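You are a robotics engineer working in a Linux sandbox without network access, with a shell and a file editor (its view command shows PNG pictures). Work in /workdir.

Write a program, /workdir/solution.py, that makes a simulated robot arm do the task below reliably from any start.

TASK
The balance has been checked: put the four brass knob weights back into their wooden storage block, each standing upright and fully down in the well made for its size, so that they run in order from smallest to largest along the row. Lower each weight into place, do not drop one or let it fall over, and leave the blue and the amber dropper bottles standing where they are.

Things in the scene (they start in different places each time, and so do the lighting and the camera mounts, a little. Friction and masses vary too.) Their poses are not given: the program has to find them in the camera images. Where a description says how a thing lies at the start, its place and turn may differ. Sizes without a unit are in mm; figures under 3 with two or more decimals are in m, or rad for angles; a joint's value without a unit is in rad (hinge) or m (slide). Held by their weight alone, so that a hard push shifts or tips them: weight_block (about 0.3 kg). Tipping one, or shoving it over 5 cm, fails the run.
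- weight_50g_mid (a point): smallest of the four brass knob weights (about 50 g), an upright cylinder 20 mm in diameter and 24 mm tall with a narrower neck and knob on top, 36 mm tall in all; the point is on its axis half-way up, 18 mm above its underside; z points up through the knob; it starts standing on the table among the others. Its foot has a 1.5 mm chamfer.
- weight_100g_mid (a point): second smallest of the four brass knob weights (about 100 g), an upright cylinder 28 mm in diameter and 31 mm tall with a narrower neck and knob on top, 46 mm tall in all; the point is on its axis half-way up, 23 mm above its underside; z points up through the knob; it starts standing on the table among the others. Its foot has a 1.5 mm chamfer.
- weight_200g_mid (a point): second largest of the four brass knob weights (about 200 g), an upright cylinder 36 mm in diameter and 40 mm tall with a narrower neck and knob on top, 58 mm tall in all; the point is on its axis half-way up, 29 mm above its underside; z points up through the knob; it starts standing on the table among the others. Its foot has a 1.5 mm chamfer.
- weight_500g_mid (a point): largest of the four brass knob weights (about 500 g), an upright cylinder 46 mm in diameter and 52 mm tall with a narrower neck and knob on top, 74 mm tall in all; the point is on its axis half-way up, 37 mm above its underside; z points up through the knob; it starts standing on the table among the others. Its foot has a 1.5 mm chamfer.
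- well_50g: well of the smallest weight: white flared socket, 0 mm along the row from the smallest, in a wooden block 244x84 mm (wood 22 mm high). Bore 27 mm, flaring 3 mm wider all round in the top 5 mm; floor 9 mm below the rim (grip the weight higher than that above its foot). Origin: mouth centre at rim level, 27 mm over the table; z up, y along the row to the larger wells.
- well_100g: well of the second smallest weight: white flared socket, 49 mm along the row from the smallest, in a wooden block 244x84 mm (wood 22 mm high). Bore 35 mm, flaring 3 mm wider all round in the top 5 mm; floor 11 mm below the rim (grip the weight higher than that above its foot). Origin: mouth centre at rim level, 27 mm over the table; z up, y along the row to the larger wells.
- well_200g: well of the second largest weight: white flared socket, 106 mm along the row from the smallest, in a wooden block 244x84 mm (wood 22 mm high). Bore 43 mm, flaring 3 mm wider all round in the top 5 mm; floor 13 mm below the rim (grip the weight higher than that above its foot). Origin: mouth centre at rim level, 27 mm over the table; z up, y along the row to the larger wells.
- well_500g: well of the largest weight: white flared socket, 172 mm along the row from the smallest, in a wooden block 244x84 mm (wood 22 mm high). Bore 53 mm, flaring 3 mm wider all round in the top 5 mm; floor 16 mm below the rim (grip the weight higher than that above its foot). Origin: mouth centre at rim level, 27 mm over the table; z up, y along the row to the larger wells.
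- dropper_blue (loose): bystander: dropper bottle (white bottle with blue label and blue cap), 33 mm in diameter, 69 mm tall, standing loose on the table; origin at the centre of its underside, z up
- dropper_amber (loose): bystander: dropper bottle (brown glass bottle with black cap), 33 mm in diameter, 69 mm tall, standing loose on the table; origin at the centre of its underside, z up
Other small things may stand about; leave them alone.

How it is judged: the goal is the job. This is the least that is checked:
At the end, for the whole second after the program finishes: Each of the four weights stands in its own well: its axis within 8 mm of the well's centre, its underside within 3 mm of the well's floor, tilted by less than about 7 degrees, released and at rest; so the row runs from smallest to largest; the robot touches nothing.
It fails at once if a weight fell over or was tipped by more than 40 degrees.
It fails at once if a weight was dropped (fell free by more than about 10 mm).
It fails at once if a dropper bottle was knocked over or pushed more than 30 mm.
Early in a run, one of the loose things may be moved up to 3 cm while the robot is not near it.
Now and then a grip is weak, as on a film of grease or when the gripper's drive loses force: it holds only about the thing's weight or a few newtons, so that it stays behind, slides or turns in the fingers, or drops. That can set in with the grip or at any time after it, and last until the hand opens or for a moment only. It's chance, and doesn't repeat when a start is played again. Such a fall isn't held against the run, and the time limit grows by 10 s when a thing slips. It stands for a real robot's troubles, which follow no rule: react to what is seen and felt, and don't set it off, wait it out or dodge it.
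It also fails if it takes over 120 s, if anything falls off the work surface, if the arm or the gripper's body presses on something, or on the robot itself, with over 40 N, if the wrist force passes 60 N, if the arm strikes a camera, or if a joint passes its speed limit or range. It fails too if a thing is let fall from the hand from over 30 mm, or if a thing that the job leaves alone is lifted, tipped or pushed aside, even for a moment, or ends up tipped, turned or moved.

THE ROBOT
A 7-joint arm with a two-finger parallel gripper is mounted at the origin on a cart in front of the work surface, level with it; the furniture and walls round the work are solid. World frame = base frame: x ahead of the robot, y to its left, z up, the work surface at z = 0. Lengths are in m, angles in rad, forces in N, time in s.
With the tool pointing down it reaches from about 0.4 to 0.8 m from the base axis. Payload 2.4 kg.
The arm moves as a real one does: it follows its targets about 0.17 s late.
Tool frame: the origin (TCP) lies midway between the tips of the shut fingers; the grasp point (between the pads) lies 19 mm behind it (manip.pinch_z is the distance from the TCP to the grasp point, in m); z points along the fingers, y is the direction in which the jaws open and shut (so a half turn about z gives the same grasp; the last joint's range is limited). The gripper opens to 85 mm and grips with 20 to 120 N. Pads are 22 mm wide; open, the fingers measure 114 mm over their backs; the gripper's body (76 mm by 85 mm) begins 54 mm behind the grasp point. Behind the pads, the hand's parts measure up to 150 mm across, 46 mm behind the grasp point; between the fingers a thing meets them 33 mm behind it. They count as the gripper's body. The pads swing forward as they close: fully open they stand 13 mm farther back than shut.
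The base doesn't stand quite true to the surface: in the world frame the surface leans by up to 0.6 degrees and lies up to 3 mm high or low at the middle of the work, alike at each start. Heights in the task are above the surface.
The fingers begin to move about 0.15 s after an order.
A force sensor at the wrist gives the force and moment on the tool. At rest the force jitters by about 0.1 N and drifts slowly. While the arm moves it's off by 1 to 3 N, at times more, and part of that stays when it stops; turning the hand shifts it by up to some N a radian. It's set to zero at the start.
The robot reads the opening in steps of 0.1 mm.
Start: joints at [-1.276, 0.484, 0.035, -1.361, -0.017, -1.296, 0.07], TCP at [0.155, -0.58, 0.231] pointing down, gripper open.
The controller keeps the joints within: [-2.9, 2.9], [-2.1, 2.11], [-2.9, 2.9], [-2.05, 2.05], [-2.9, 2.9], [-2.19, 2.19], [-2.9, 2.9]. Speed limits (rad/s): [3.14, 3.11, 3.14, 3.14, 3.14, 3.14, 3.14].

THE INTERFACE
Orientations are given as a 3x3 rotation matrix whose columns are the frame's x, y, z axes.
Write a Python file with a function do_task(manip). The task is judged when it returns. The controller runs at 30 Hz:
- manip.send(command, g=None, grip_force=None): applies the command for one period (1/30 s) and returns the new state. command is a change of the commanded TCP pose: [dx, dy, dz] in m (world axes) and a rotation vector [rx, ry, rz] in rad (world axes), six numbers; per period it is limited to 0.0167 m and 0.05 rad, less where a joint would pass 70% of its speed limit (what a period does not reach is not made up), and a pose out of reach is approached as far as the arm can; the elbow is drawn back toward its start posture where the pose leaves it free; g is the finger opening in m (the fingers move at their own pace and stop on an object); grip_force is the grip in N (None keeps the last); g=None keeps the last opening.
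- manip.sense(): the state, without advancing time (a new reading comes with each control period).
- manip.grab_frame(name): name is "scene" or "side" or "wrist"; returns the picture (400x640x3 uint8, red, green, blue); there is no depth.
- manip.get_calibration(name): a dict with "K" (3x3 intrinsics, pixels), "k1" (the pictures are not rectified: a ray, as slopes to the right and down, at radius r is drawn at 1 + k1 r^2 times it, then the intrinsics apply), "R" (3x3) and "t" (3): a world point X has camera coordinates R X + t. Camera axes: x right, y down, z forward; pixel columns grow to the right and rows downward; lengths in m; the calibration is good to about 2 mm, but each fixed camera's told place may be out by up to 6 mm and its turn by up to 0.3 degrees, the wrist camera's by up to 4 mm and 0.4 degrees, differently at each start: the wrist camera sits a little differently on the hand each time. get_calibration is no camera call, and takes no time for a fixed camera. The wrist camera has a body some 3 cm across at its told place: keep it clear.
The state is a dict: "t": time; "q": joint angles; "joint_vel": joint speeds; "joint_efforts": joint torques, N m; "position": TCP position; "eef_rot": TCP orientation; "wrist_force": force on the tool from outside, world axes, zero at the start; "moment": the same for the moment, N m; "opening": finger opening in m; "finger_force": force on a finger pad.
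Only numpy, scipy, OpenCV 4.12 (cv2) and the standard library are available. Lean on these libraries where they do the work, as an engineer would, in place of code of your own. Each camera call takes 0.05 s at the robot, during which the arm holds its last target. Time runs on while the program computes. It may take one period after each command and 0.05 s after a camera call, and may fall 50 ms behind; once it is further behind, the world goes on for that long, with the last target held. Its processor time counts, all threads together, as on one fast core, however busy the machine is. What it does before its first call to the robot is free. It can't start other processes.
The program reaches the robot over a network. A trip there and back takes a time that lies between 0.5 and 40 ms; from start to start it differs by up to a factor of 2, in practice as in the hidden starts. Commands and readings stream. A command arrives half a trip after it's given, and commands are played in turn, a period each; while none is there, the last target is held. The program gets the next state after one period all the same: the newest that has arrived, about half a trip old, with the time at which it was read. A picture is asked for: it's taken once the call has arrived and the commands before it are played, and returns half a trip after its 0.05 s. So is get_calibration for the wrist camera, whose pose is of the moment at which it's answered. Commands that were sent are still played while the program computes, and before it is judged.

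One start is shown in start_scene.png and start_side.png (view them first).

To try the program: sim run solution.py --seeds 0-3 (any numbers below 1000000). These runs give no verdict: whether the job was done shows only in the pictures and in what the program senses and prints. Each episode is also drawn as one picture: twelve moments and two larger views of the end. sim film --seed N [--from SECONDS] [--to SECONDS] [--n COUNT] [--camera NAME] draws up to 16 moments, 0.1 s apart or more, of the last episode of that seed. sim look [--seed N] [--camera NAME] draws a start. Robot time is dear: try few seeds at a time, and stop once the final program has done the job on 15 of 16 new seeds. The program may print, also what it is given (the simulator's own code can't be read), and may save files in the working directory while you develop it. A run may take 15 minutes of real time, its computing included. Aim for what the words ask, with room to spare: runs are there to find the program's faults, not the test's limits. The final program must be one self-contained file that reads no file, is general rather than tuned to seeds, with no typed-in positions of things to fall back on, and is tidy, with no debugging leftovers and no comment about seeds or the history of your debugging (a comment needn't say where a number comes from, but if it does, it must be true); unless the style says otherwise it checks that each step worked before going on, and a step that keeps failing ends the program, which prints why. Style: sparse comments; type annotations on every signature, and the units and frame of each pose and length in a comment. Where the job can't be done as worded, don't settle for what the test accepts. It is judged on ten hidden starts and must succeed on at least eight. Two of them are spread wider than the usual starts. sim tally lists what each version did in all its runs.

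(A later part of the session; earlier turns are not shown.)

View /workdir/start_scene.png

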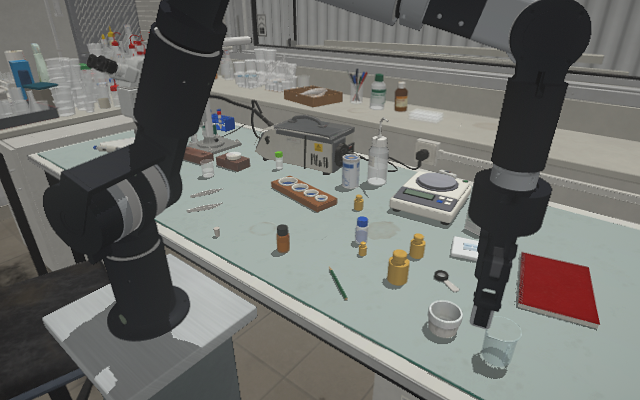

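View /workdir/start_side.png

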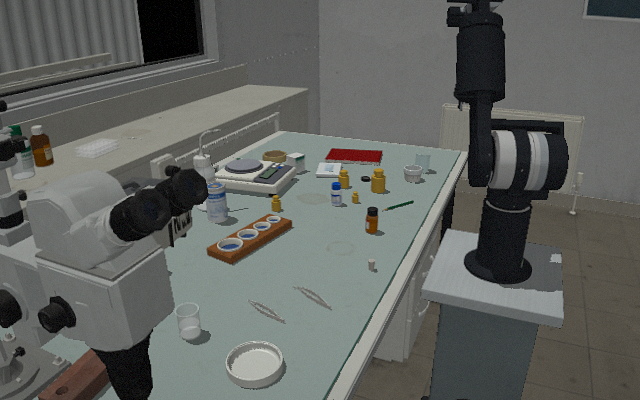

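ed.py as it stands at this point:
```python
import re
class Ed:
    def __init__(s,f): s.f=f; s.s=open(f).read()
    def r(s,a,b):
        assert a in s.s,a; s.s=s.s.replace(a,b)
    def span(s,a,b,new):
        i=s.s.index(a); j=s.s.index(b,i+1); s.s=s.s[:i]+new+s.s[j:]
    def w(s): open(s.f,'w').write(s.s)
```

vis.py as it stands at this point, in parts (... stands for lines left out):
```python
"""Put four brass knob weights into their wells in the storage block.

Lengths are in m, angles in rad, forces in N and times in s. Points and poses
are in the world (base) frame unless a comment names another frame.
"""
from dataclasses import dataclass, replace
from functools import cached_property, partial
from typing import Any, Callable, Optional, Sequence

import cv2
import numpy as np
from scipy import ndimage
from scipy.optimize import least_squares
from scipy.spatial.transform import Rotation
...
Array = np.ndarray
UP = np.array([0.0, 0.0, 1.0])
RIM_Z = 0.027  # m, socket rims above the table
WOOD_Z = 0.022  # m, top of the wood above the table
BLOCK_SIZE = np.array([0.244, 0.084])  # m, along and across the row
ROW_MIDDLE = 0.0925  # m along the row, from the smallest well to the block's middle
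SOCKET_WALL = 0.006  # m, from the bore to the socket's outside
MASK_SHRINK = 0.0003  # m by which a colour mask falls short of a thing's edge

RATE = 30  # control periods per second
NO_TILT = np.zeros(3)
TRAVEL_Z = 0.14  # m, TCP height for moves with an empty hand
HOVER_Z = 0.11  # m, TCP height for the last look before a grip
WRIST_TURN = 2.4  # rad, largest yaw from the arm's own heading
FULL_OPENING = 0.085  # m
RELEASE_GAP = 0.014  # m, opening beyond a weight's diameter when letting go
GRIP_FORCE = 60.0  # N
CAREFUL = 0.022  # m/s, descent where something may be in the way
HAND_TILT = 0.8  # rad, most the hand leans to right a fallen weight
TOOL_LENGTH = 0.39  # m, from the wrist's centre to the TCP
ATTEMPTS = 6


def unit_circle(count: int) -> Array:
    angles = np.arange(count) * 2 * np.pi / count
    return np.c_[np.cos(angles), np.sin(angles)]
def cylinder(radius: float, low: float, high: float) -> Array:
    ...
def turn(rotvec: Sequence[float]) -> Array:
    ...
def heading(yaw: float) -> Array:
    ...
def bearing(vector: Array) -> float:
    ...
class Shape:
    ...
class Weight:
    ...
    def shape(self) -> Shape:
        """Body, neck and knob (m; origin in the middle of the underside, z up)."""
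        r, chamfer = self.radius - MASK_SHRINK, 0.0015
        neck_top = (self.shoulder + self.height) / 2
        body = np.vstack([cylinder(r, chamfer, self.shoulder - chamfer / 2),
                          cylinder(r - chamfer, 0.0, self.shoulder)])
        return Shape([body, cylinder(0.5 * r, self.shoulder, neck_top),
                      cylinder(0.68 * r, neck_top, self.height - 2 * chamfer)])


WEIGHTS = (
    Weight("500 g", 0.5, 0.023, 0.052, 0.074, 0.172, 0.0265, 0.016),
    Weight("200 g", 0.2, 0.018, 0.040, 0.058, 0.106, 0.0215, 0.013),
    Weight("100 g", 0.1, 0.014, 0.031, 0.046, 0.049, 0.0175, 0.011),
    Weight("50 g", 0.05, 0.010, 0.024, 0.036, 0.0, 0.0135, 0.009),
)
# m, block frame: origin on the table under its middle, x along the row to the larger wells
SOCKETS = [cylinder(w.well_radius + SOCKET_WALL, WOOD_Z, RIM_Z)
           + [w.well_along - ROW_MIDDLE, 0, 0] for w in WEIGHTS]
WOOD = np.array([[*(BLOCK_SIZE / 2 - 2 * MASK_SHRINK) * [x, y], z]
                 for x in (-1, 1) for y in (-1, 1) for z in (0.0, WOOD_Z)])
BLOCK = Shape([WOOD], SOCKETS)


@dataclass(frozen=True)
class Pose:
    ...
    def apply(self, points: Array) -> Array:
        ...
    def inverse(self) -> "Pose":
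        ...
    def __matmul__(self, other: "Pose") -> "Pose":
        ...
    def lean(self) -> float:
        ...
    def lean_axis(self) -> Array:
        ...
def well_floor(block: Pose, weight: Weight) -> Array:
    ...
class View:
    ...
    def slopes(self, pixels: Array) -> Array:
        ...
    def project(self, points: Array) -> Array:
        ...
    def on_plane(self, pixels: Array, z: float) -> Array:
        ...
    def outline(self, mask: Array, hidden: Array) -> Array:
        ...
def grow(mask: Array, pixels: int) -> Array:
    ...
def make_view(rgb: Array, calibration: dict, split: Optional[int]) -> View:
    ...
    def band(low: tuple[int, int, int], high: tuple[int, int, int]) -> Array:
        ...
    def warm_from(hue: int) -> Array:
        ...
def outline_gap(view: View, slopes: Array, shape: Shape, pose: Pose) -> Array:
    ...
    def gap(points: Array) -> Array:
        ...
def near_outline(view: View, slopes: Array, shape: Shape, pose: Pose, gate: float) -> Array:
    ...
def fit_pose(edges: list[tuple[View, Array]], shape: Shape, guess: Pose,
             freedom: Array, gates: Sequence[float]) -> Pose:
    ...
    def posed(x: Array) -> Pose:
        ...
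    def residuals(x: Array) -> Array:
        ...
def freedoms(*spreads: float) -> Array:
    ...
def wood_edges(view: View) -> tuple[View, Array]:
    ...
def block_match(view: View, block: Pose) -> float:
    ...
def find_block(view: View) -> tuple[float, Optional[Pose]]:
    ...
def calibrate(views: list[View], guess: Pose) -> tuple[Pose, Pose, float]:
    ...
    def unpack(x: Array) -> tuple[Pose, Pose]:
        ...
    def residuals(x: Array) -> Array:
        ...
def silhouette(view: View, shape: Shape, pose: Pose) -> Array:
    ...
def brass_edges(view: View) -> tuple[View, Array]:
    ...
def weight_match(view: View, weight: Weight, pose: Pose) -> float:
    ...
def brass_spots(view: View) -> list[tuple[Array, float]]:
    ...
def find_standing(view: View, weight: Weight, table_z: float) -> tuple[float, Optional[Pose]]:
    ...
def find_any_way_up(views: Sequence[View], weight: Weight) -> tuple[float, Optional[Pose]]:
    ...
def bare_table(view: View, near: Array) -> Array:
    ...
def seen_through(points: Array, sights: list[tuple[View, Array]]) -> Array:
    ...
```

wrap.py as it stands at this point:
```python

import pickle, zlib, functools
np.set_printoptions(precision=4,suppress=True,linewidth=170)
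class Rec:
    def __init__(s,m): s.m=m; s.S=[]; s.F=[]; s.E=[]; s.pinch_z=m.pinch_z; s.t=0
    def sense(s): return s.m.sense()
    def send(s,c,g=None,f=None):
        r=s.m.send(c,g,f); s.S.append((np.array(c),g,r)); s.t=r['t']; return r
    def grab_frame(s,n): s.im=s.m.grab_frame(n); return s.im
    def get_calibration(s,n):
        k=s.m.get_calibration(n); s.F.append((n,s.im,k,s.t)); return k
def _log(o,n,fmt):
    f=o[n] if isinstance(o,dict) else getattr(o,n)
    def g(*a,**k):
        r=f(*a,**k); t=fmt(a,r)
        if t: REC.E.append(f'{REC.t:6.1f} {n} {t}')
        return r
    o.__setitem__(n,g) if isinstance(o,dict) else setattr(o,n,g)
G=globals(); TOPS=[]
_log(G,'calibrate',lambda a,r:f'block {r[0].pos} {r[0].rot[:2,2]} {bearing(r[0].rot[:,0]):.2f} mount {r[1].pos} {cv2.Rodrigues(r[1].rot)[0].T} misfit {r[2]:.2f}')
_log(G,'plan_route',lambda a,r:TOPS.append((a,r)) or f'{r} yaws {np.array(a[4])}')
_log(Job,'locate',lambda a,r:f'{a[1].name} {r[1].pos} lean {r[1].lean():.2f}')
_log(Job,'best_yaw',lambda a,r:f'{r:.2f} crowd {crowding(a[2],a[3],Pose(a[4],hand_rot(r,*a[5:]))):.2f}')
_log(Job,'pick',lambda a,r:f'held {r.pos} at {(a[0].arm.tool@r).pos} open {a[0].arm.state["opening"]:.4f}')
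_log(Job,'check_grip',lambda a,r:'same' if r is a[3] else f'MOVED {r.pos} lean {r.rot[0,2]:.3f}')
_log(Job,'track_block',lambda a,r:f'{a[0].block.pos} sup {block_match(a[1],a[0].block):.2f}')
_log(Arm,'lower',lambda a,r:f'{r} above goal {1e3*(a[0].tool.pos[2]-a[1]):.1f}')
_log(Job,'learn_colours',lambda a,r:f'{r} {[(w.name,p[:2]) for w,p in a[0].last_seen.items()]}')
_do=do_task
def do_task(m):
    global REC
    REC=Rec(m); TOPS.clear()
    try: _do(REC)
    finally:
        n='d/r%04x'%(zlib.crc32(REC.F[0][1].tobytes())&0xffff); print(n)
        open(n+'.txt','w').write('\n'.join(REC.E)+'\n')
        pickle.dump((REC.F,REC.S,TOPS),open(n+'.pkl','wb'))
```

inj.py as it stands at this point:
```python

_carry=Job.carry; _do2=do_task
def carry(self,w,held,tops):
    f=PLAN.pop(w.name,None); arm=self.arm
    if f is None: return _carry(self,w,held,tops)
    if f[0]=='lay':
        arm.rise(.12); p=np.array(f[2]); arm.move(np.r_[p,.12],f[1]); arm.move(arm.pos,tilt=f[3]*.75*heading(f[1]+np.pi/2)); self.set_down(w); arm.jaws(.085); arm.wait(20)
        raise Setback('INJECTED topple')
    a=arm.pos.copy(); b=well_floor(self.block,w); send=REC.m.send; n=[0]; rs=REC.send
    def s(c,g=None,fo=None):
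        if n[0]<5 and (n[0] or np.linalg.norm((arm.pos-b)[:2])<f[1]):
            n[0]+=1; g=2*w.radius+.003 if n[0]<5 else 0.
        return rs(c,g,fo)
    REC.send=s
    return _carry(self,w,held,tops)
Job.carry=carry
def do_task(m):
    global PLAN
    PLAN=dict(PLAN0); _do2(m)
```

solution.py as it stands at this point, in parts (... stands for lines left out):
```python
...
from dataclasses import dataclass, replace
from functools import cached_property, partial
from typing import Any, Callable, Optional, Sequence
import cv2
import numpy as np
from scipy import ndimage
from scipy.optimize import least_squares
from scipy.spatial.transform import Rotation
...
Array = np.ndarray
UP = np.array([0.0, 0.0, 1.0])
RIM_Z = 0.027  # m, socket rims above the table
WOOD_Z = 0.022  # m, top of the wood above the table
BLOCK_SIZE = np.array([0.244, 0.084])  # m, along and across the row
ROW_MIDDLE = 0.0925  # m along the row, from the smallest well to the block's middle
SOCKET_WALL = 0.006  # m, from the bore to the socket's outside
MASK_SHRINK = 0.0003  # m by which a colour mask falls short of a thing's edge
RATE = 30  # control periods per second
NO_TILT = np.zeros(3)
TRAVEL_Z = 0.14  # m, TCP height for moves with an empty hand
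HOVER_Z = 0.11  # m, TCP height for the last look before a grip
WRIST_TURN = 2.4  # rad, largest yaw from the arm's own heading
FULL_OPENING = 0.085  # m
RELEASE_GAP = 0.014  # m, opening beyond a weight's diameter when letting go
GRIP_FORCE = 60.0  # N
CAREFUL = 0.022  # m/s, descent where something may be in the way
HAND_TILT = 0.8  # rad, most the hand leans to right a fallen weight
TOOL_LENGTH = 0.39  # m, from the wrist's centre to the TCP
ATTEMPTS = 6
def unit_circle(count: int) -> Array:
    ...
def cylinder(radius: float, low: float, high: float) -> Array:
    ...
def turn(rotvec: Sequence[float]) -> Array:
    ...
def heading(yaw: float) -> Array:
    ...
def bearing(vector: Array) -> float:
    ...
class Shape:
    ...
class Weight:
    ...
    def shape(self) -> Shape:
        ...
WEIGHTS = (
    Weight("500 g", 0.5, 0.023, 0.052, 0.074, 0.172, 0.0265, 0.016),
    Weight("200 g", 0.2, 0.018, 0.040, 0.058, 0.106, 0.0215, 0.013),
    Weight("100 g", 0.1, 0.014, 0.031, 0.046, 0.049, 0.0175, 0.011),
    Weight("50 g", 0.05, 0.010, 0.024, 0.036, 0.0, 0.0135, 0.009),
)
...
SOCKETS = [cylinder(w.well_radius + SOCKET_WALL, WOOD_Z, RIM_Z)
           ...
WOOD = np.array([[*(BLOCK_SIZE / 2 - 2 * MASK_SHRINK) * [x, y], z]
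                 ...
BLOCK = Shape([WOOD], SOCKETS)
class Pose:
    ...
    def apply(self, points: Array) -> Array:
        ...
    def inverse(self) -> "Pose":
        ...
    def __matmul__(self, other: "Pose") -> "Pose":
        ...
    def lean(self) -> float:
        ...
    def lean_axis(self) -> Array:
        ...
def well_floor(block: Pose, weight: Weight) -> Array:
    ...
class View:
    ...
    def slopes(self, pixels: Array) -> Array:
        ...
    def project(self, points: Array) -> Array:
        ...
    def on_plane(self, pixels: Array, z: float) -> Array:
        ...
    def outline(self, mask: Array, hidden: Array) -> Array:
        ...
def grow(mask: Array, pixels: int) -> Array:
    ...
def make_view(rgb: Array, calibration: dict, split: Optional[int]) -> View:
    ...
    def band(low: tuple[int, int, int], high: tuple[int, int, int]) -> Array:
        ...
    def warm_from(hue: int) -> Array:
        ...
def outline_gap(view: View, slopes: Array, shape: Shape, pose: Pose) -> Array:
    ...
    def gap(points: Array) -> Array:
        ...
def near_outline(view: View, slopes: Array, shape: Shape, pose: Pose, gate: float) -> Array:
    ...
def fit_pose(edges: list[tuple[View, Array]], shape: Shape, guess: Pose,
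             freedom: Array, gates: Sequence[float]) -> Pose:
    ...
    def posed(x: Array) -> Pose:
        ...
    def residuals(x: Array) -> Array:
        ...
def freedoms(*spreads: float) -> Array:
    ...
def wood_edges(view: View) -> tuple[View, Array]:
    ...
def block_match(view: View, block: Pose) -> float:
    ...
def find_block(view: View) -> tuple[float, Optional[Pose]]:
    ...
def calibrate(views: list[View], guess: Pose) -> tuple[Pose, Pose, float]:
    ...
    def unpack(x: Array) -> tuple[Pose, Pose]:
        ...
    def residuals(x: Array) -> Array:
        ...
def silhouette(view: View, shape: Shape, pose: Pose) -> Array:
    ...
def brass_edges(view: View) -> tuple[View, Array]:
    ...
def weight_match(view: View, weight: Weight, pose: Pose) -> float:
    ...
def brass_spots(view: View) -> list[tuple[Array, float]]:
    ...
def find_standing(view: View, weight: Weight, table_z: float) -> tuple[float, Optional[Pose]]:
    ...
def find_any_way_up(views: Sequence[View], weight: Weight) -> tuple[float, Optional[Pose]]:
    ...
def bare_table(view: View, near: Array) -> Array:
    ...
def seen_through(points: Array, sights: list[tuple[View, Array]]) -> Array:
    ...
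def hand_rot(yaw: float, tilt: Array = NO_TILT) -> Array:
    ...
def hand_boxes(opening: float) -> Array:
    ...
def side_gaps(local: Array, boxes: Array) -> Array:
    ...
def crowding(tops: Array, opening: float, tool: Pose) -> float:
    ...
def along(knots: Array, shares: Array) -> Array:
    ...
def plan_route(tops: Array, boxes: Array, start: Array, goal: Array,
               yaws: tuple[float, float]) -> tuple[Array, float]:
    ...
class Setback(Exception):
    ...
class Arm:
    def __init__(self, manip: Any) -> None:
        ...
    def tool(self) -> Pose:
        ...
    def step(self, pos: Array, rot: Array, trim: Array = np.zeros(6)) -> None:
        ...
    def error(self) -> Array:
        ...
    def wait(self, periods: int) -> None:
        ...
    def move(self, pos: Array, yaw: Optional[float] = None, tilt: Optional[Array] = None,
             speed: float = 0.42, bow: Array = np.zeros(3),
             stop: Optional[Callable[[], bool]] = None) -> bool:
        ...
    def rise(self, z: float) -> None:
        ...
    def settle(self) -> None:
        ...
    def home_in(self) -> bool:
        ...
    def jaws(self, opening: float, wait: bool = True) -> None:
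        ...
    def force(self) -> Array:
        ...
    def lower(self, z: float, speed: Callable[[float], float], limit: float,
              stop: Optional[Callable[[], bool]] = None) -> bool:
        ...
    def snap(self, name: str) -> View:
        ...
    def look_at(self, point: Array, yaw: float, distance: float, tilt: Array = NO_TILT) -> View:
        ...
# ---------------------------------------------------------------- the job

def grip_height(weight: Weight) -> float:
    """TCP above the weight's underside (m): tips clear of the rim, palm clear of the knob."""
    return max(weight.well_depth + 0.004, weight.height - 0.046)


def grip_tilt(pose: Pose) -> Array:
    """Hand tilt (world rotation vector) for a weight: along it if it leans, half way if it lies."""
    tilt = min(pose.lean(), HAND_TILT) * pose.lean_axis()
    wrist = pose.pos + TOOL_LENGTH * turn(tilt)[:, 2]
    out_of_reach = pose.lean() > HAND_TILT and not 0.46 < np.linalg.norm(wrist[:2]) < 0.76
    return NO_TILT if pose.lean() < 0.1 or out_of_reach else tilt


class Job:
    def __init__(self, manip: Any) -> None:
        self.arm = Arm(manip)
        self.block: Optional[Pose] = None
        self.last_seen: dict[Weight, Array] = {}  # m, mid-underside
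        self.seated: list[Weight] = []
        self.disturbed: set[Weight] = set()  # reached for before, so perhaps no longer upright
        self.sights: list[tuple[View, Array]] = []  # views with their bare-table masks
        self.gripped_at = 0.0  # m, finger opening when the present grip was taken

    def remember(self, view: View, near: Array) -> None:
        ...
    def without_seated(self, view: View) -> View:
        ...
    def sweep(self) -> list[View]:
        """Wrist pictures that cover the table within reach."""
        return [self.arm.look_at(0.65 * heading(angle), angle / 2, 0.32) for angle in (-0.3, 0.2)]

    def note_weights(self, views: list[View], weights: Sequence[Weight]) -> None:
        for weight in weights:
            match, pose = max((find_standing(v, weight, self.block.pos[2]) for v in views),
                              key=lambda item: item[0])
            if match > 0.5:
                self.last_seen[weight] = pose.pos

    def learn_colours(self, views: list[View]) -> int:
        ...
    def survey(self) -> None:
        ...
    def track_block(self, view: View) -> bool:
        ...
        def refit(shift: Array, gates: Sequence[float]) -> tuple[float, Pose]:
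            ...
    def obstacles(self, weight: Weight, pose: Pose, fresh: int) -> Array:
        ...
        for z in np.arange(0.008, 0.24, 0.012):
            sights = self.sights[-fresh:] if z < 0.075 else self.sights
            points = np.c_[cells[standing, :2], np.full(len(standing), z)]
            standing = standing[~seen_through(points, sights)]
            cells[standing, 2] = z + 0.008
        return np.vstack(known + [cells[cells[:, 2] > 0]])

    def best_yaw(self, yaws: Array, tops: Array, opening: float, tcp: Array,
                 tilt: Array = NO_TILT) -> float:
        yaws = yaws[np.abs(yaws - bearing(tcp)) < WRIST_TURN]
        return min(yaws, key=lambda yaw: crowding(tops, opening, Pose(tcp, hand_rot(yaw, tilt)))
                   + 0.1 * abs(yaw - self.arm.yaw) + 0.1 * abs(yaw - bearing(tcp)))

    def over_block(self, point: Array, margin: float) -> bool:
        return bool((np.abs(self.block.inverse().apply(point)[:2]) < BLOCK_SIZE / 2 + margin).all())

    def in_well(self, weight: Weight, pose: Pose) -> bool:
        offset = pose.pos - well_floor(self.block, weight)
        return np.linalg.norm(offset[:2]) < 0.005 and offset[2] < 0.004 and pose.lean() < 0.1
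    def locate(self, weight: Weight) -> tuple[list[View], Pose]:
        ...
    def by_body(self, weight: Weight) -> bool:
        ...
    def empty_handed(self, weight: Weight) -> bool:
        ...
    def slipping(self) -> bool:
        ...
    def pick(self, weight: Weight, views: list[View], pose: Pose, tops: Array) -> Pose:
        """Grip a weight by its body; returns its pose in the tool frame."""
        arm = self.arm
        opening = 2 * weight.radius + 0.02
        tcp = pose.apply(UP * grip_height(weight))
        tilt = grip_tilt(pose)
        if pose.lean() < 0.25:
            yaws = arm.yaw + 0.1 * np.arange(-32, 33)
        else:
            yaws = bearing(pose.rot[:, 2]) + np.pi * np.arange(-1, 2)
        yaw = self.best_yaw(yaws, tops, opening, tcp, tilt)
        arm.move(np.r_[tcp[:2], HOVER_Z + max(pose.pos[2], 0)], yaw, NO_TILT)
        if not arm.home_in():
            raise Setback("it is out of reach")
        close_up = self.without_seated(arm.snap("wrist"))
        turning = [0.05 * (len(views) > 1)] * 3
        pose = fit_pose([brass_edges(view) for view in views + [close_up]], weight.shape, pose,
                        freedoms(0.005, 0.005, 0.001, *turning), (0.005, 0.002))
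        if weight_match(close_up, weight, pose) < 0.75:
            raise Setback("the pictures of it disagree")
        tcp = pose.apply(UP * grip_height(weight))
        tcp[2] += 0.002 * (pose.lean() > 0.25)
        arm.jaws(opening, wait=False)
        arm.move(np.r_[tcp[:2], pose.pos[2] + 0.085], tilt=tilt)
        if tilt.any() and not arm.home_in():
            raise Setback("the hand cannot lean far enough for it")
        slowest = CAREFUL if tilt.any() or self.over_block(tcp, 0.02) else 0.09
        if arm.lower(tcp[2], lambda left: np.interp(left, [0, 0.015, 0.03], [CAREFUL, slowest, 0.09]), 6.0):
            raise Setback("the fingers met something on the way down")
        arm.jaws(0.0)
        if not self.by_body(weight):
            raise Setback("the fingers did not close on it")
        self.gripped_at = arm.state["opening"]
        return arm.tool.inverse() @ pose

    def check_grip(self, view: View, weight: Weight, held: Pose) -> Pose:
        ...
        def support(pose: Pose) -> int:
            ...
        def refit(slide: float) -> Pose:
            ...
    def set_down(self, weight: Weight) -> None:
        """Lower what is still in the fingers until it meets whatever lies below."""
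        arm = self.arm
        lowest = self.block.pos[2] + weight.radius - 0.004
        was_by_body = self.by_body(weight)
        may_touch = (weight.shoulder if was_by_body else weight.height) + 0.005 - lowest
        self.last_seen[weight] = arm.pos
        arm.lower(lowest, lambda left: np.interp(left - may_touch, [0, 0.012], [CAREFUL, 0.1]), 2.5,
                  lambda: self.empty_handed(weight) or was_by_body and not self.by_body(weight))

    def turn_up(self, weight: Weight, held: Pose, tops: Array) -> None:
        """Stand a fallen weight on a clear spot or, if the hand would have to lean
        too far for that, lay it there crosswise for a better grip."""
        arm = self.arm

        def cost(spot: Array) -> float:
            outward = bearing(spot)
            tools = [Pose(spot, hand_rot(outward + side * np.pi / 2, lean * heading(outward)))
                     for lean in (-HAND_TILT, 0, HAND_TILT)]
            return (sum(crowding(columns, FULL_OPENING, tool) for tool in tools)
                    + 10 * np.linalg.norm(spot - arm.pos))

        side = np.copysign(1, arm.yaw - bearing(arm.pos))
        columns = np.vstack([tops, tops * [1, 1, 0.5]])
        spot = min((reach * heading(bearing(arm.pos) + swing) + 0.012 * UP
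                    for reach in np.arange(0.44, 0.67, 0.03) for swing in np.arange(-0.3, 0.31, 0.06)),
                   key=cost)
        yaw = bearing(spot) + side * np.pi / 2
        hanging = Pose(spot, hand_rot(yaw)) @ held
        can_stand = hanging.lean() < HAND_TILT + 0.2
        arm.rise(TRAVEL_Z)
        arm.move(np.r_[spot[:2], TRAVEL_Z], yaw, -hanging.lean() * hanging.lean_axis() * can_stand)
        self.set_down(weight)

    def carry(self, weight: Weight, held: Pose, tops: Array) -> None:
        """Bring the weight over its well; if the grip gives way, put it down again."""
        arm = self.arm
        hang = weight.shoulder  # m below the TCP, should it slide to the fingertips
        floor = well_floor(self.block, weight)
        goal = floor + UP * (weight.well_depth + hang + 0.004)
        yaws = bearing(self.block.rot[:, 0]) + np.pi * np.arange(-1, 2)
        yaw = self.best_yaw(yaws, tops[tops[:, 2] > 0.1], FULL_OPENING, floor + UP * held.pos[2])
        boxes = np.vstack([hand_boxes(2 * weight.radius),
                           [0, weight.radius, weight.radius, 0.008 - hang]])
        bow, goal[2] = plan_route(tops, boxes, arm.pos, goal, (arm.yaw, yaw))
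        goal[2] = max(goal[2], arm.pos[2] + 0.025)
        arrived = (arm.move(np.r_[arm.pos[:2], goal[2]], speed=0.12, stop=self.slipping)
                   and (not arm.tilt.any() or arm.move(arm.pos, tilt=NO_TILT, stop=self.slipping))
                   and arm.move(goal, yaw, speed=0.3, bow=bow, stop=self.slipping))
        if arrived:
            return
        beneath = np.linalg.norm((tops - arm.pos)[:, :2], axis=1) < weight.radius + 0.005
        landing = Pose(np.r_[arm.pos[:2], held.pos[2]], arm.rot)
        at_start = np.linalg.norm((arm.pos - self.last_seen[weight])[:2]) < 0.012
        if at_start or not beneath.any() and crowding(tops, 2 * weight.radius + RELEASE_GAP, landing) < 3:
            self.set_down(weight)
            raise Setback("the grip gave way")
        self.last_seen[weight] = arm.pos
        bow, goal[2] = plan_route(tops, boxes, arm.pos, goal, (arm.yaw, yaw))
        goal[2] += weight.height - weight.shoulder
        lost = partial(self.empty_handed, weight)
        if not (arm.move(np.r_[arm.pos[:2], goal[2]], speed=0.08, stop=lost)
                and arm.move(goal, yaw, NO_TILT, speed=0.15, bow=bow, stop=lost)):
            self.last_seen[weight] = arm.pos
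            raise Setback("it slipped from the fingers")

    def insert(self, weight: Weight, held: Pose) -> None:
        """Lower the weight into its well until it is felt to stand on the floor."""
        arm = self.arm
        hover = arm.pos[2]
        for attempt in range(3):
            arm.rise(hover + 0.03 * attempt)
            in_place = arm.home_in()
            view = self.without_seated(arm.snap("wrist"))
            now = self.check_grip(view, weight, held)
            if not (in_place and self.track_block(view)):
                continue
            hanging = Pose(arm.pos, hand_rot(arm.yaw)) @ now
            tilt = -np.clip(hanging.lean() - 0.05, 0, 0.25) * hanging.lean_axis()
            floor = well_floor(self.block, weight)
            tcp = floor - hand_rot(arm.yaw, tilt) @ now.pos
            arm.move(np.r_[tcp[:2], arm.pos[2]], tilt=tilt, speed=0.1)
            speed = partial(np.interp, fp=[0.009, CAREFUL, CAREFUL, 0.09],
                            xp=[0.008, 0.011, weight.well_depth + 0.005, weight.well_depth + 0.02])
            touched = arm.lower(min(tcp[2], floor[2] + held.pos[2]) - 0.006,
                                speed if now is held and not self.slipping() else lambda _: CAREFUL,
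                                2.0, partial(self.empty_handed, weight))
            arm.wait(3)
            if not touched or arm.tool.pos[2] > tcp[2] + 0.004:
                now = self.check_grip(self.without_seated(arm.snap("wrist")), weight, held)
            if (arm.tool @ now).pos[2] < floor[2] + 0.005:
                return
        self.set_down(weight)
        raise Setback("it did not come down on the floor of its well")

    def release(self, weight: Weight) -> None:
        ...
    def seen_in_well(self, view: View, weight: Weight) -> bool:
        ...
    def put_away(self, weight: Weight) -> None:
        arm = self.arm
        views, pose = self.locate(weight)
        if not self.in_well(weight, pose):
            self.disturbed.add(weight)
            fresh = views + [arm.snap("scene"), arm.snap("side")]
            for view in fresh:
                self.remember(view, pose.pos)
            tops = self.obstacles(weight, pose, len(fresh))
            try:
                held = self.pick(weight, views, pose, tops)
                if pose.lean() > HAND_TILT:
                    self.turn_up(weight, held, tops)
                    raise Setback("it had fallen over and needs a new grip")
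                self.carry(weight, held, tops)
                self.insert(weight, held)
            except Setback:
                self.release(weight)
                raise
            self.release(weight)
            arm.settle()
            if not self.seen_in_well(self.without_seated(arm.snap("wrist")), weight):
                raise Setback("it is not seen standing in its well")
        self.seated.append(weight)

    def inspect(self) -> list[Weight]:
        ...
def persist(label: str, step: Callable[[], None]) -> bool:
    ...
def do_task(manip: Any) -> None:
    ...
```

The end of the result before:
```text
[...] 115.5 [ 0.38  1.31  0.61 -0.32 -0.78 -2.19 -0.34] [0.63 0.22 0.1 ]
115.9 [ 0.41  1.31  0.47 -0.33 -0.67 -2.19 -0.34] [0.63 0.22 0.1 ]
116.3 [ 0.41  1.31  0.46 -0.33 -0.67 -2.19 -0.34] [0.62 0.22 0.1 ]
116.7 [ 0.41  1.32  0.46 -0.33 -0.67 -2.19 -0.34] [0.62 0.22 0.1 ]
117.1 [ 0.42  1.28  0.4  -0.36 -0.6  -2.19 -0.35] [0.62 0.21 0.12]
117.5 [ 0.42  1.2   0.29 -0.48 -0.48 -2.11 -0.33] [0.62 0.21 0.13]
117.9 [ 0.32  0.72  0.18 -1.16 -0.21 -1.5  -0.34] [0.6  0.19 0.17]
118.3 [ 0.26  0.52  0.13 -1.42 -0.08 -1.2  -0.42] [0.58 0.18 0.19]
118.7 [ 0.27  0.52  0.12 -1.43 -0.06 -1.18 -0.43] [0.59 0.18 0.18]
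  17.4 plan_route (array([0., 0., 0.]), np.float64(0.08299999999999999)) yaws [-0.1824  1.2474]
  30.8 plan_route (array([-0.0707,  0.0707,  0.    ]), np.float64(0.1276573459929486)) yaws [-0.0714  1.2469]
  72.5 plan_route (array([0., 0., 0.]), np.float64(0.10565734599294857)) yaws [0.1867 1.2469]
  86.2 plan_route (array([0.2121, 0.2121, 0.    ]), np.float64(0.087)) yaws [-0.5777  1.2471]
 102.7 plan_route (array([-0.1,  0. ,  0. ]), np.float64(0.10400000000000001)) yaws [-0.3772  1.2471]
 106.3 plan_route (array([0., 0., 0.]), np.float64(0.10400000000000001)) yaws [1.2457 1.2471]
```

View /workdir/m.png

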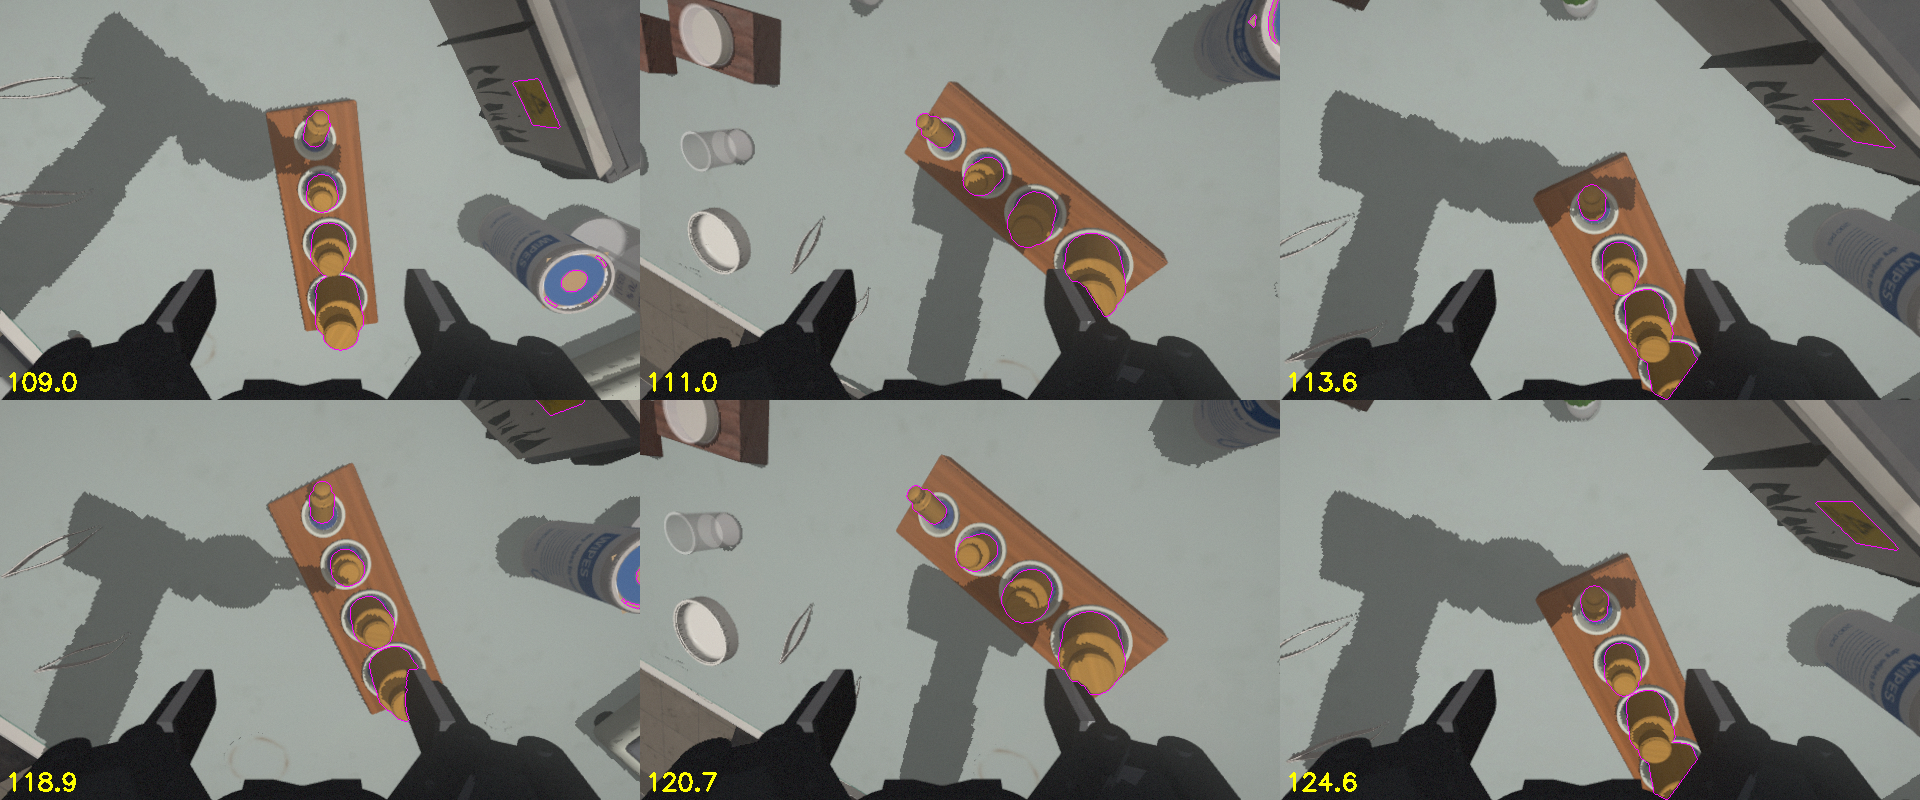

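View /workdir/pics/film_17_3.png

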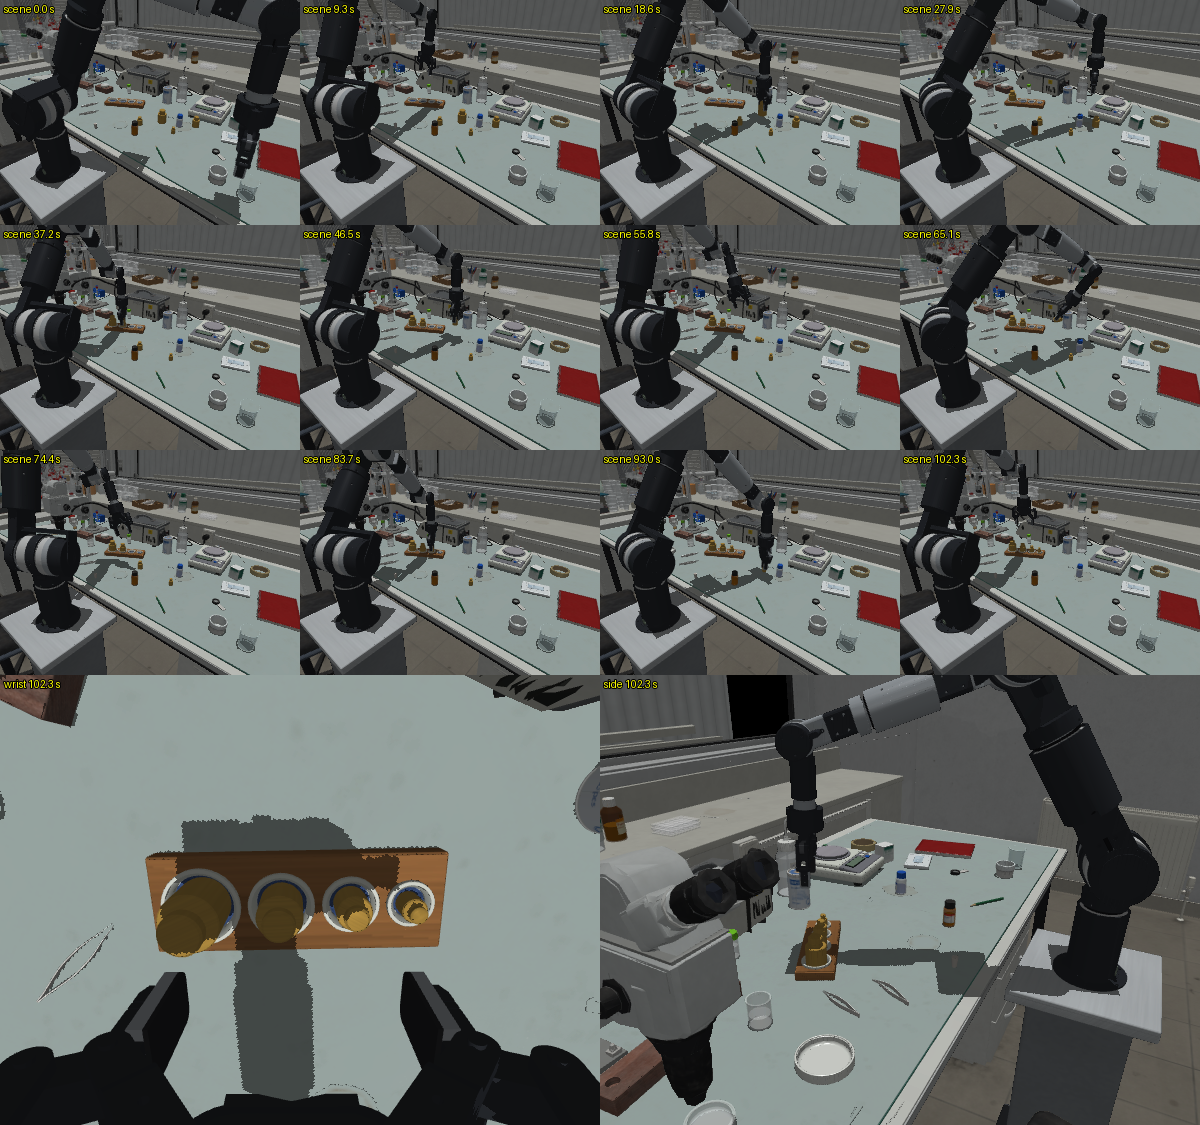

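```bash
cd /workdir; python3 - <<'E'
from ed import Ed
e=Ed('act.py')
e.span('def grip_tilt','class Job','')
e.span('    def best_yaw','    def over_block','''    def hand_cost(self, tops: Array, opening: float, tcp: Array, yaw: float,
                  tilt: Array = NO_TILT) -> float:
        """How crowded and awkward a hand pose is (lengths in m, yaw and tilt in rad)."""
        tool = Pose(tcp, hand_rot(yaw, tilt))
        wrist = tool.apply(-TOOL_LENGTH * UP)
        twist = abs(yaw - bearing(tcp))
        if twist > WRIST_TURN or tilt.any() and not 0.46 < np.linalg.norm(wrist[:2]) < 0.76:
            return np.inf
        return crowding(tops, opening, tool) + 0.1 * (twist + abs(yaw - self.arm.yaw))

    def choose_grip(self, pose: Pose, tops: Array, opening: float,
                    tcp: Array) -> tuple[float, Array]:
        """Yaw and tilt (rad) of the hand at tcp (m); it follows a weight's lean where it can."""
        lean = pose.lean()
        if lean < 0.1:
            yaws = self.arm.yaw + 0.1 * np.arange(-32, 33)
            return min(yaws, key=partial(self.hand_cost, tops, opening, tcp)), NO_TILT

        def cost(grip: tuple[float, Array]) -> float:
            askew = lean - np.linalg.norm(grip[1])
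            regrips = int(askew > MAX_ASKEW) + int(askew > HAND_TILT + 0.15)
            return self.hand_cost(columns, opening, tcp, *grip) + 15 * regrips + 10 * askew

        columns = np.vstack([tops, tops * [1, 1, 0.5]])
        yaws = bearing(pose.rot[:, 2]) + np.pi * np.arange(-1, 2, 1 if lean > MAX_ASKEW else 0.1)
        tilts = np.outer(np.linspace(0, min(lean, HAND_TILT), 7), pose.lean_axis())
        return min(product(yaws, tilts), key=cost)

''')
e.span('        tilt = grip_tilt(pose)','        arm.move(np.r_[tcp[:2], HOVER','        yaw, tilt = self.choose_grip(pose, tops, opening, tcp)\n')
e.r('pose.lean() > 0.25','pose.lean() > MAX_ASKEW')
e.r('''        yaw = self.best_yaw(yaws, tops[tops[:, 2] > 0.1], FULL_OPENING, floor + UP * held.pos[2])
''','''        tall = tops[tops[:, 2] > 0.1]
        yaw = min(yaws, key=partial(self.hand_cost, tall, FULL_OPENING, floor + UP * held.pos[2]))
''')
e.r('''        if arm.lower(tcp[2], lambda left: np.interp(left, [0, 0.015, 0.03], [CAREFUL, slowest, 0.09]), 6.0):''','''        speed = partial(np.interp, xp=[0, 0.015, 0.03], fp=[CAREFUL, slowest, 0.09])
        if arm.lower(tcp[2], speed, 6.0):''')
e.r('''                if pose.lean() > HAND_TILT:
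''','''                if np.pi - held.lean() > MAX_ASKEW + 0.05:
''')
e.r('0, 0.25) * hanging','0, MAX_ASKEW) * hanging')
e.span('        was_by_body = self','    def turn_up','''        self.last_seen[weight] = arm.pos
        for _ in range(2):
            by_body = self.by_body(weight)
            may_touch = (weight.shoulder if by_body else weight.height) + 0.005 - lowest
            speed = partial(np.interp, xp=[may_touch, may_touch + 0.012], fp=[CAREFUL, 0.1])

            def changed() -> bool:
                return self.empty_handed(weight) or self.by_body(weight) != by_body

            if arm.lower(lowest, speed, 7.0, changed) or not changed():
                return
            arm.wait(4)

''')
e.r('''        """Wrist pictures that cover the table within reach."""
        return [self.arm.look_at(0.65 *''','''        """Wrist pictures of the table within reach, from a new distance each time."""
        reach = next(self.sweep_reaches)
        return [self.arm.look_at(reach *''')
e.r('''        self.gripped_at = 0.0''','''        self.sweep_reaches = cycle((0.65, 0.48, 0.75))  # m from the base axis
        self.gripped_at = 0.0''')
e.r('if match > 0.5:','if match > 0.4:')
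e.w()
e=Ed('vis.py')
e.r('from typing','from itertools import cycle, product\nfrom typing')
e.r('TOOL_LENGTH','MAX_ASKEW = 0.25  # rad, most a weight may sit askew in the fingers to go into its well\nTOOL_LENGTH')
e.w()
e=Ed('wrap.py')
e.span("_log(Job,'best_yaw'","_log(Job,'pick","_log(Job,'choose_grip',lambda a,r:f'{r[0]:.2f} {r[1]} crowd {crowding(a[2],a[3],Pose(a[4],hand_rot(*r))):.2f}')\n")
e.w()
E
sh mk.sh; cat > t2.py <<'E'
import pickle,sys,solution
from solution import *
np.set_printoptions(precision=1,suppress=True,linewidth=150)
for n in sys.argv[1:]:
    F,S,T=pickle.load(open(f'd/{n}.pkl','rb')); W=[f for f in F if f[0]=='wrist']
    V=[make_view(f[1],f[2],None) for f in W[:4]]; b,m,_=calibrate(V,find_block(V[1])[1])
    cl=[i for i,s in enumerate(S) if s[1]==0]
    for w,i in zip(WEIGHTS,cl):
        k=next(k for k in range(i+1,len(S)) if S[k][1]); dz=S[i+12][2]['position'][2]-S[k][2]['position'][2]
        z=well_floor(b,w)[2]+dz
        vs=[make_view(f[1],f[2],None) for f in W if f[3]<S[i][2]['t']][-2:]; vs=[replace(v,camera=v.camera@m) for v in vs]
        o=[]
        for sh in (.0003,.0001,-.0001):
            solution.MASK_SHRINK=sh; w2=replace(w); p=find_standing(vs[0],w2,b.pos[2])[1]
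            p=fit_pose([brass_edges(v) for v in vs],w2.shape,p,freedoms(.005,.005,.001,0,0,0),(.005,.002))
            g=outline_gap(*brass_edges(vs[1]),w2.shape,p); o+=[(p.pos[2]-z)*1e3,g[abs(g)<2].mean()]
        print(n,w.name,p.pos[:2]*100,round(z*1e3,1),np.array(o), 'minff',round(min(s[2]['finger_force'] for s in S[i+12:k])),'dopen',round(1e3*(min(s[2]['opening'] for s in S[i+12:k])-S[i+12][2]['opening']),1))
E
export OMP_NUM_THREADS=1; for n in rf548 r74c2 r228f refac r1e71; do python3 t2.py $n > o_$n 2>&1 & done; wait; cat o_*
```

```text
r1e71 500 g [65.9 -1.9] -2.2 [-0.7  0.1 -1.4 -0.  -2.1 -0.1] minff 62 dopen -0.1
r1e71 200 g [ 59.3 -35.1] -0.9 [ 1.1  0.2  0.2  0.  -0.6 -0.1] minff 60 dopen 0.0
r1e71 100 g [ 35.2 -29.8] 0.9 [ 2.   0.2  0.7  0.  -0.7 -0.1] minff 58 dopen -0.1
r1e71 50 g [44.6 -0.9] -0.5 [-1.4  0.3 -2.2  0.1 -3.4 -0.1] minff 58 dopen -0.1
r228f 500 g [ 60.5 -29.6] -3.8 [ 0.4  0.1 -0.6 -0.  -1.6 -0.1] minff 62 dopen 0.0
r228f 200 g [ 41.4 -34.2] -2.1 [-0.5  0.1 -1.8  0.1 -2.9 -0.1] minff 60 dopen 0.0
r228f 100 g [ 52.8 -19.6] -3.4 [-1.   0.4 -1.8  0.2 -2.6  0. ] minff 59 dopen 0.0
r228f 50 g [ 62.4 -16.4] -4.1 [-1.4  0.2 -2.   0.  -2.7 -0.2] minff 59 dopen 0.0
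r74c2 500 g [ 53.  -28.3] -2.2 [ 0.2  0.3 -0.5  0.1 -1.2  0. ] minff 62 dopen -0.1
r74c2 200 g [ 43.1 -12. ] -1.8 [-0.6  0.2 -1.7  0.1 -2.6 -0.1] minff 59 dopen -0.1
r74c2 100 g [ 64.2 -19.3] -3.3 [ 0.2  0.2 -0.6 -0.  -1.5 -0.2] minff 59 dopen 0.0
r74c2 50 g [ 64.8 -29.8] -3.0 [ 1.1  0.  -0.2 -0.1 -1.1 -0.3] minff 58 dopen -0.1
refac 500 g [53.1 -3.4] -1.6 [ 0.6 -0.  -0.3 -0.1 -1.2 -0.2] minff 61 dopen -0.1
refac 200 g [ 51.6 -35.7] -0.7 [ 0.4  0.1 -0.8 -0.1 -1.8 -0.2] minff 60 dopen 0.0
refac 100 g [ 64.5 -31.7] -1.6 [ 0.9  0.1  0.5 -0.1  0.  -0.3] minff 59 dopen 0.0
refac 50 g [ 57.6 -19.2] -1.5 [ 1.   0.   0.1 -0.2 -0.7 -0.4] minff 58 dopen -0.1
rf548 500 g [ 53.4 -22.1] -2.0 [ 1.2  0.3  0.4  0.2 -0.5  0.1] minff 61 dopen 0.0
rf548 200 g [ 58.  -33.3] -1.9 [ 1.1  0.2  0.2  0.1 -0.6 -0.1] minff 60 dopen 0.0
rf548 100 g [ 45.5 -12.4] -1.4 [ 0.6  0.2 -0.4  0.1 -1.4 -0.1] minff 58 dopen 0.0
rf548 50 g [ 45.  -23.4] -0.9 [ 0.9  0.2  0.1  0.  -0.7 -0.1] minff 58 dopen 0.0
```

```bash
cd /workdir; sed -i 's/^MASK_SHRINK = 0.0003/MASK_SHRINK = 0.0002/; s/2 - 2 \* MASK_SHRINK/2 - 3 * MASK_SHRINK/' vis.py
python3 - <<'E'
from ed import Ed
e=Ed('inj.py')
e.r('''        if n[0]<5 and''','''        if f[0]=='weak':
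            r=rs(c,g,fo)
            if g and n[0]: n[0]=2
            if n[0]==1 or n[0]==0 and np.linalg.norm((arm.pos-b)[:2])<f[1]: n[0]=1; r=dict(r,finger_force=2.)
            return r
        if n[0]<5 and''');e.w()
E
sh mk.sh; L(){ cat $(ls -t d/*.txt|head -1) | cut -c1-130 | grep -v -e track -e learn; }
(cat dev.py inj.py; echo "PLAN0={'500 g':('weak',.2),'200 g':('weak',.04),'50 g':('drop',.03)}") > dev2.py; sim run dev2.py --seeds 1; L; sim run dev.py --seeds 9; L
```

```text
seed 1: ran (126.78 s, 8.52 s of it while the program computed)
  peaks (forces smoothed over 0.04 s; joint_speed as a share of its limit): {'wrist_N': 18.92, 'joint_speed': 0.44}
  printed:
    500 g weight: the grip gave way
    500 g weight: the grip gave way
    50 g weight: it slipped from the fingers
    50 g weight: it had fallen over and needs a new grip
    All four weights stand in their wells.
    d/rf9a0
seed 1 drawn, picture: /workdir/pics/film_18_1.png
1 run
  11.5 calibrate block [ 0.6074  0.1304 -0.0016] [-0.0048  0.0046] -1.89 mount [ 0.0031 -0.002   0.0008] [[-0.0002 -0.0024  0.0184
  13.8 locate 500 g [ 0.628  -0.2216 -0.0016] lean 0.00
  13.8 choose_grip -0.28 [0. 0. 0.] crowd 0.00
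  16.9 lower False above goal -0.4
  17.4 pick held [-0.0005 -0.      0.0275] at [ 0.6283 -0.2215  0.0001] open 0.0443
  17.4 plan_route (array([0., 0., 0.]), np.float64(0.08299999999999999)) yaws [-0.2824  1.2476]
  20.9 lower True above goal 10.1
  24.6 locate 500 g [ 0.613  -0.1342 -0.0002] lean 0.02
  24.6 choose_grip -0.21 [0. 0. 0.] crowd 0.01
  29.4 lower False above goal -0.1
  29.8 pick held [-0.0006  0.0002  0.0278] at [ 0.6132 -0.134  -0.    ] open 0.0443
  29.8 plan_route (array([0., 0., 0.]), np.float64(0.08299999999999999)) yaws [-0.2138  1.2476]
  31.1 lower False above goal -0.4
  34.7 locate 500 g [ 0.6129 -0.1342 -0.0009] lean 0.02
  34.7 choose_grip -0.21 [0. 0. 0.] crowd 0.01
  39.7 lower False above goal -0.0
  40.1 pick held [-0.0006 -0.0002  0.0279] at [ 0.6132 -0.1339 -0.0007] open 0.0443
  40.1 plan_route (array([0., 0., 0.]), np.float64(0.08299999999999999)) yaws [-0.2147  1.2476]
  43.4 check_grip same
  45.6 lower True above goal 6.5
  49.4 locate 200 g [ 0.7042 -0.0565 -0.0016] lean 0.00
  49.4 choose_grip -0.07 [0. 0. 0.] crowd 0.08
  53.3 lower False above goal 0.9
  53.7 pick held [-0.0004  0.      0.0172] at [ 0.7044 -0.0561 -0.0002] open 0.0340
  53.7 plan_route (array([-0.0707,  0.0707,  0.    ]), np.float64(0.1276431592326038)) yaws [-0.0714  1.2467]
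  56.1 plan_route (array([0., 0., 0.]), np.float64(0.1276431592326038)) yaws [0.7359 1.2467]
  58.4 check_grip same
  64.5 lower True above goal 7.0
  68.5 locate 100 g [ 0.513  -0.3373 -0.0016] lean 0.00
  68.5 choose_grip -0.58 [0. 0. 0.] crowd 0.00
  72.4 lower False above goal 0.9
  72.8 pick held [-0.0001 -0.      0.0148] at [ 0.5136 -0.337   0.0025] open 0.0255
  72.8 plan_route (array([ 0.1414, -0.1414,  0.    ]), np.float64(0.10545359815226932)) yaws [-0.5777  1.2472]
  77.9 check_grip same
  80.2 lower True above goal 8.0
  84.4 locate 50 g [ 0.4255 -0.244  -0.0016] lean 0.00
  84.4 choose_grip 0.12 [0. 0. 0.] crowd 0.00
  88.0 lower False above goal 1.0
  88.4 pick held [-0.0005  0.0001  0.0135] at [ 0.426  -0.2435  0.0019] open 0.0169
  88.4 plan_route (array([-0.1,  0. ,  0. ]), np.float64(0.10400000000000001)) yaws [0.1228 1.2472]
  92.0 plan_route (array([0., 0., 0.]), np.float64(0.10400000000000001)) yaws [1.2463 1.2472]
  96.8 locate 50 g [0.6371 0.2196 0.0209] lean 0.65
  96.8 choose_grip 0.75 [-0.1477  0.1575  0.    ] crowd 27.08
 101.9 lower False above goal -0.7
 102.3 pick held [-0.005  -0.      0.0127] at [0.6371 0.2198 0.0205] open 0.0168
 106.9 lower True above goal 8.7
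 111.6 locate 50 g [ 0.5203  0.3385 -0.0011] lean 0.02
 111.6 choose_grip 0.58 [0. 0. 0.] crowd 0.00
 116.3 lower False above goal 0.6
 116.7 pick held [-0.0006  0.      0.0132] at [ 0.5201  0.3387 -0.0003] open 0.0169
 116.7 plan_route (array([0., 0., 0.]), np.float64(0.055)) yaws [0.5769 1.2472]
 119.3 check_grip same
 121.0 lower True above goal 6.8
seed 9: ran (69.53 s, 2.82 s of it while the program computed)
  peaks (forces smoothed over 0.04 s; joint_speed as a share of its limit): {'wrist_N': 17.72, 'joint_speed': 0.38}
  printed:
    All four weights stand in their wells.
    d/r8583
seed 9 drawn, picture: /workdir/pics/film_19_9.png
1 run
  11.6 calibrate block [0.5152 0.0801 0.0006] [0.0042 0.0047] -2.97 mount [-0.0015  0.0003  0.001 ] [[-0.003  -0.0031  0.0166]] mi
  13.4 locate 500 g [ 0.4908 -0.1456  0.0006] lean 0.00
  13.4 choose_grip -1.15 [0. 0. 0.] crowd 0.00
  17.4 lower False above goal 0.7
  17.8 pick held [-0.0001  0.0003  0.0284] at [ 0.4916 -0.1453  0.0031] open 0.0442
  17.8 plan_route (array([-0. , -0.1,  0. ]), np.float64(0.08399999999999999)) yaws [-1.1517  0.1731]
  21.3 check_grip same
  23.3 lower True above goal 8.0
  26.9 locate 200 g [ 0.4842 -0.2189  0.0006] lean 0.00
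  26.9 choose_grip -0.33 [0. 0. 0.] crowd 0.00
  30.6 lower False above goal 0.9
  31.0 pick held [-0.0004 -0.      0.0173] at [ 0.4847 -0.2185  0.003 ] open 0.0340
  31.0 plan_route (array([0., 0., 0.]), np.float64(0.108)) yaws [-0.3269  0.1724]
  34.4 check_grip same
  36.7 lower True above goal 7.5
  39.5 locate 100 g [ 0.5197 -0.0648  0.0006] lean 0.00
  39.5 choose_grip -0.03 [0. 0. 0.] crowd 0.00
  43.1 lower False above goal 0.5
  43.5 pick held [-0.0004  0.0003  0.0151] at [ 0.5196 -0.0648  0.0021] open 0.0255
  43.5 plan_route (array([-0. , -0.1,  0. ]), np.float64(0.0623736567870124)) yaws [-0.0276  0.1707]
  46.2 check_grip same
  48.1 lower True above goal 7.1
  51.7 locate 50 g [ 0.5647 -0.2432  0.0006] lean 0.00
  51.7 choose_grip -1.43 [0. 0. 0.] crowd 0.04
  56.4 lower False above goal 0.8
  56.8 pick held [-0.      0.      0.0125] at [ 0.5656 -0.243   0.0045] open 0.0163
  56.8 plan_route (array([-0.1414, -0.1414,  0.    ]), np.float64(0.0753736567870124)) yaws [-1.4293  0.1724]
  61.4 check_grip same
  63.2 lower True above goal 9.0
```

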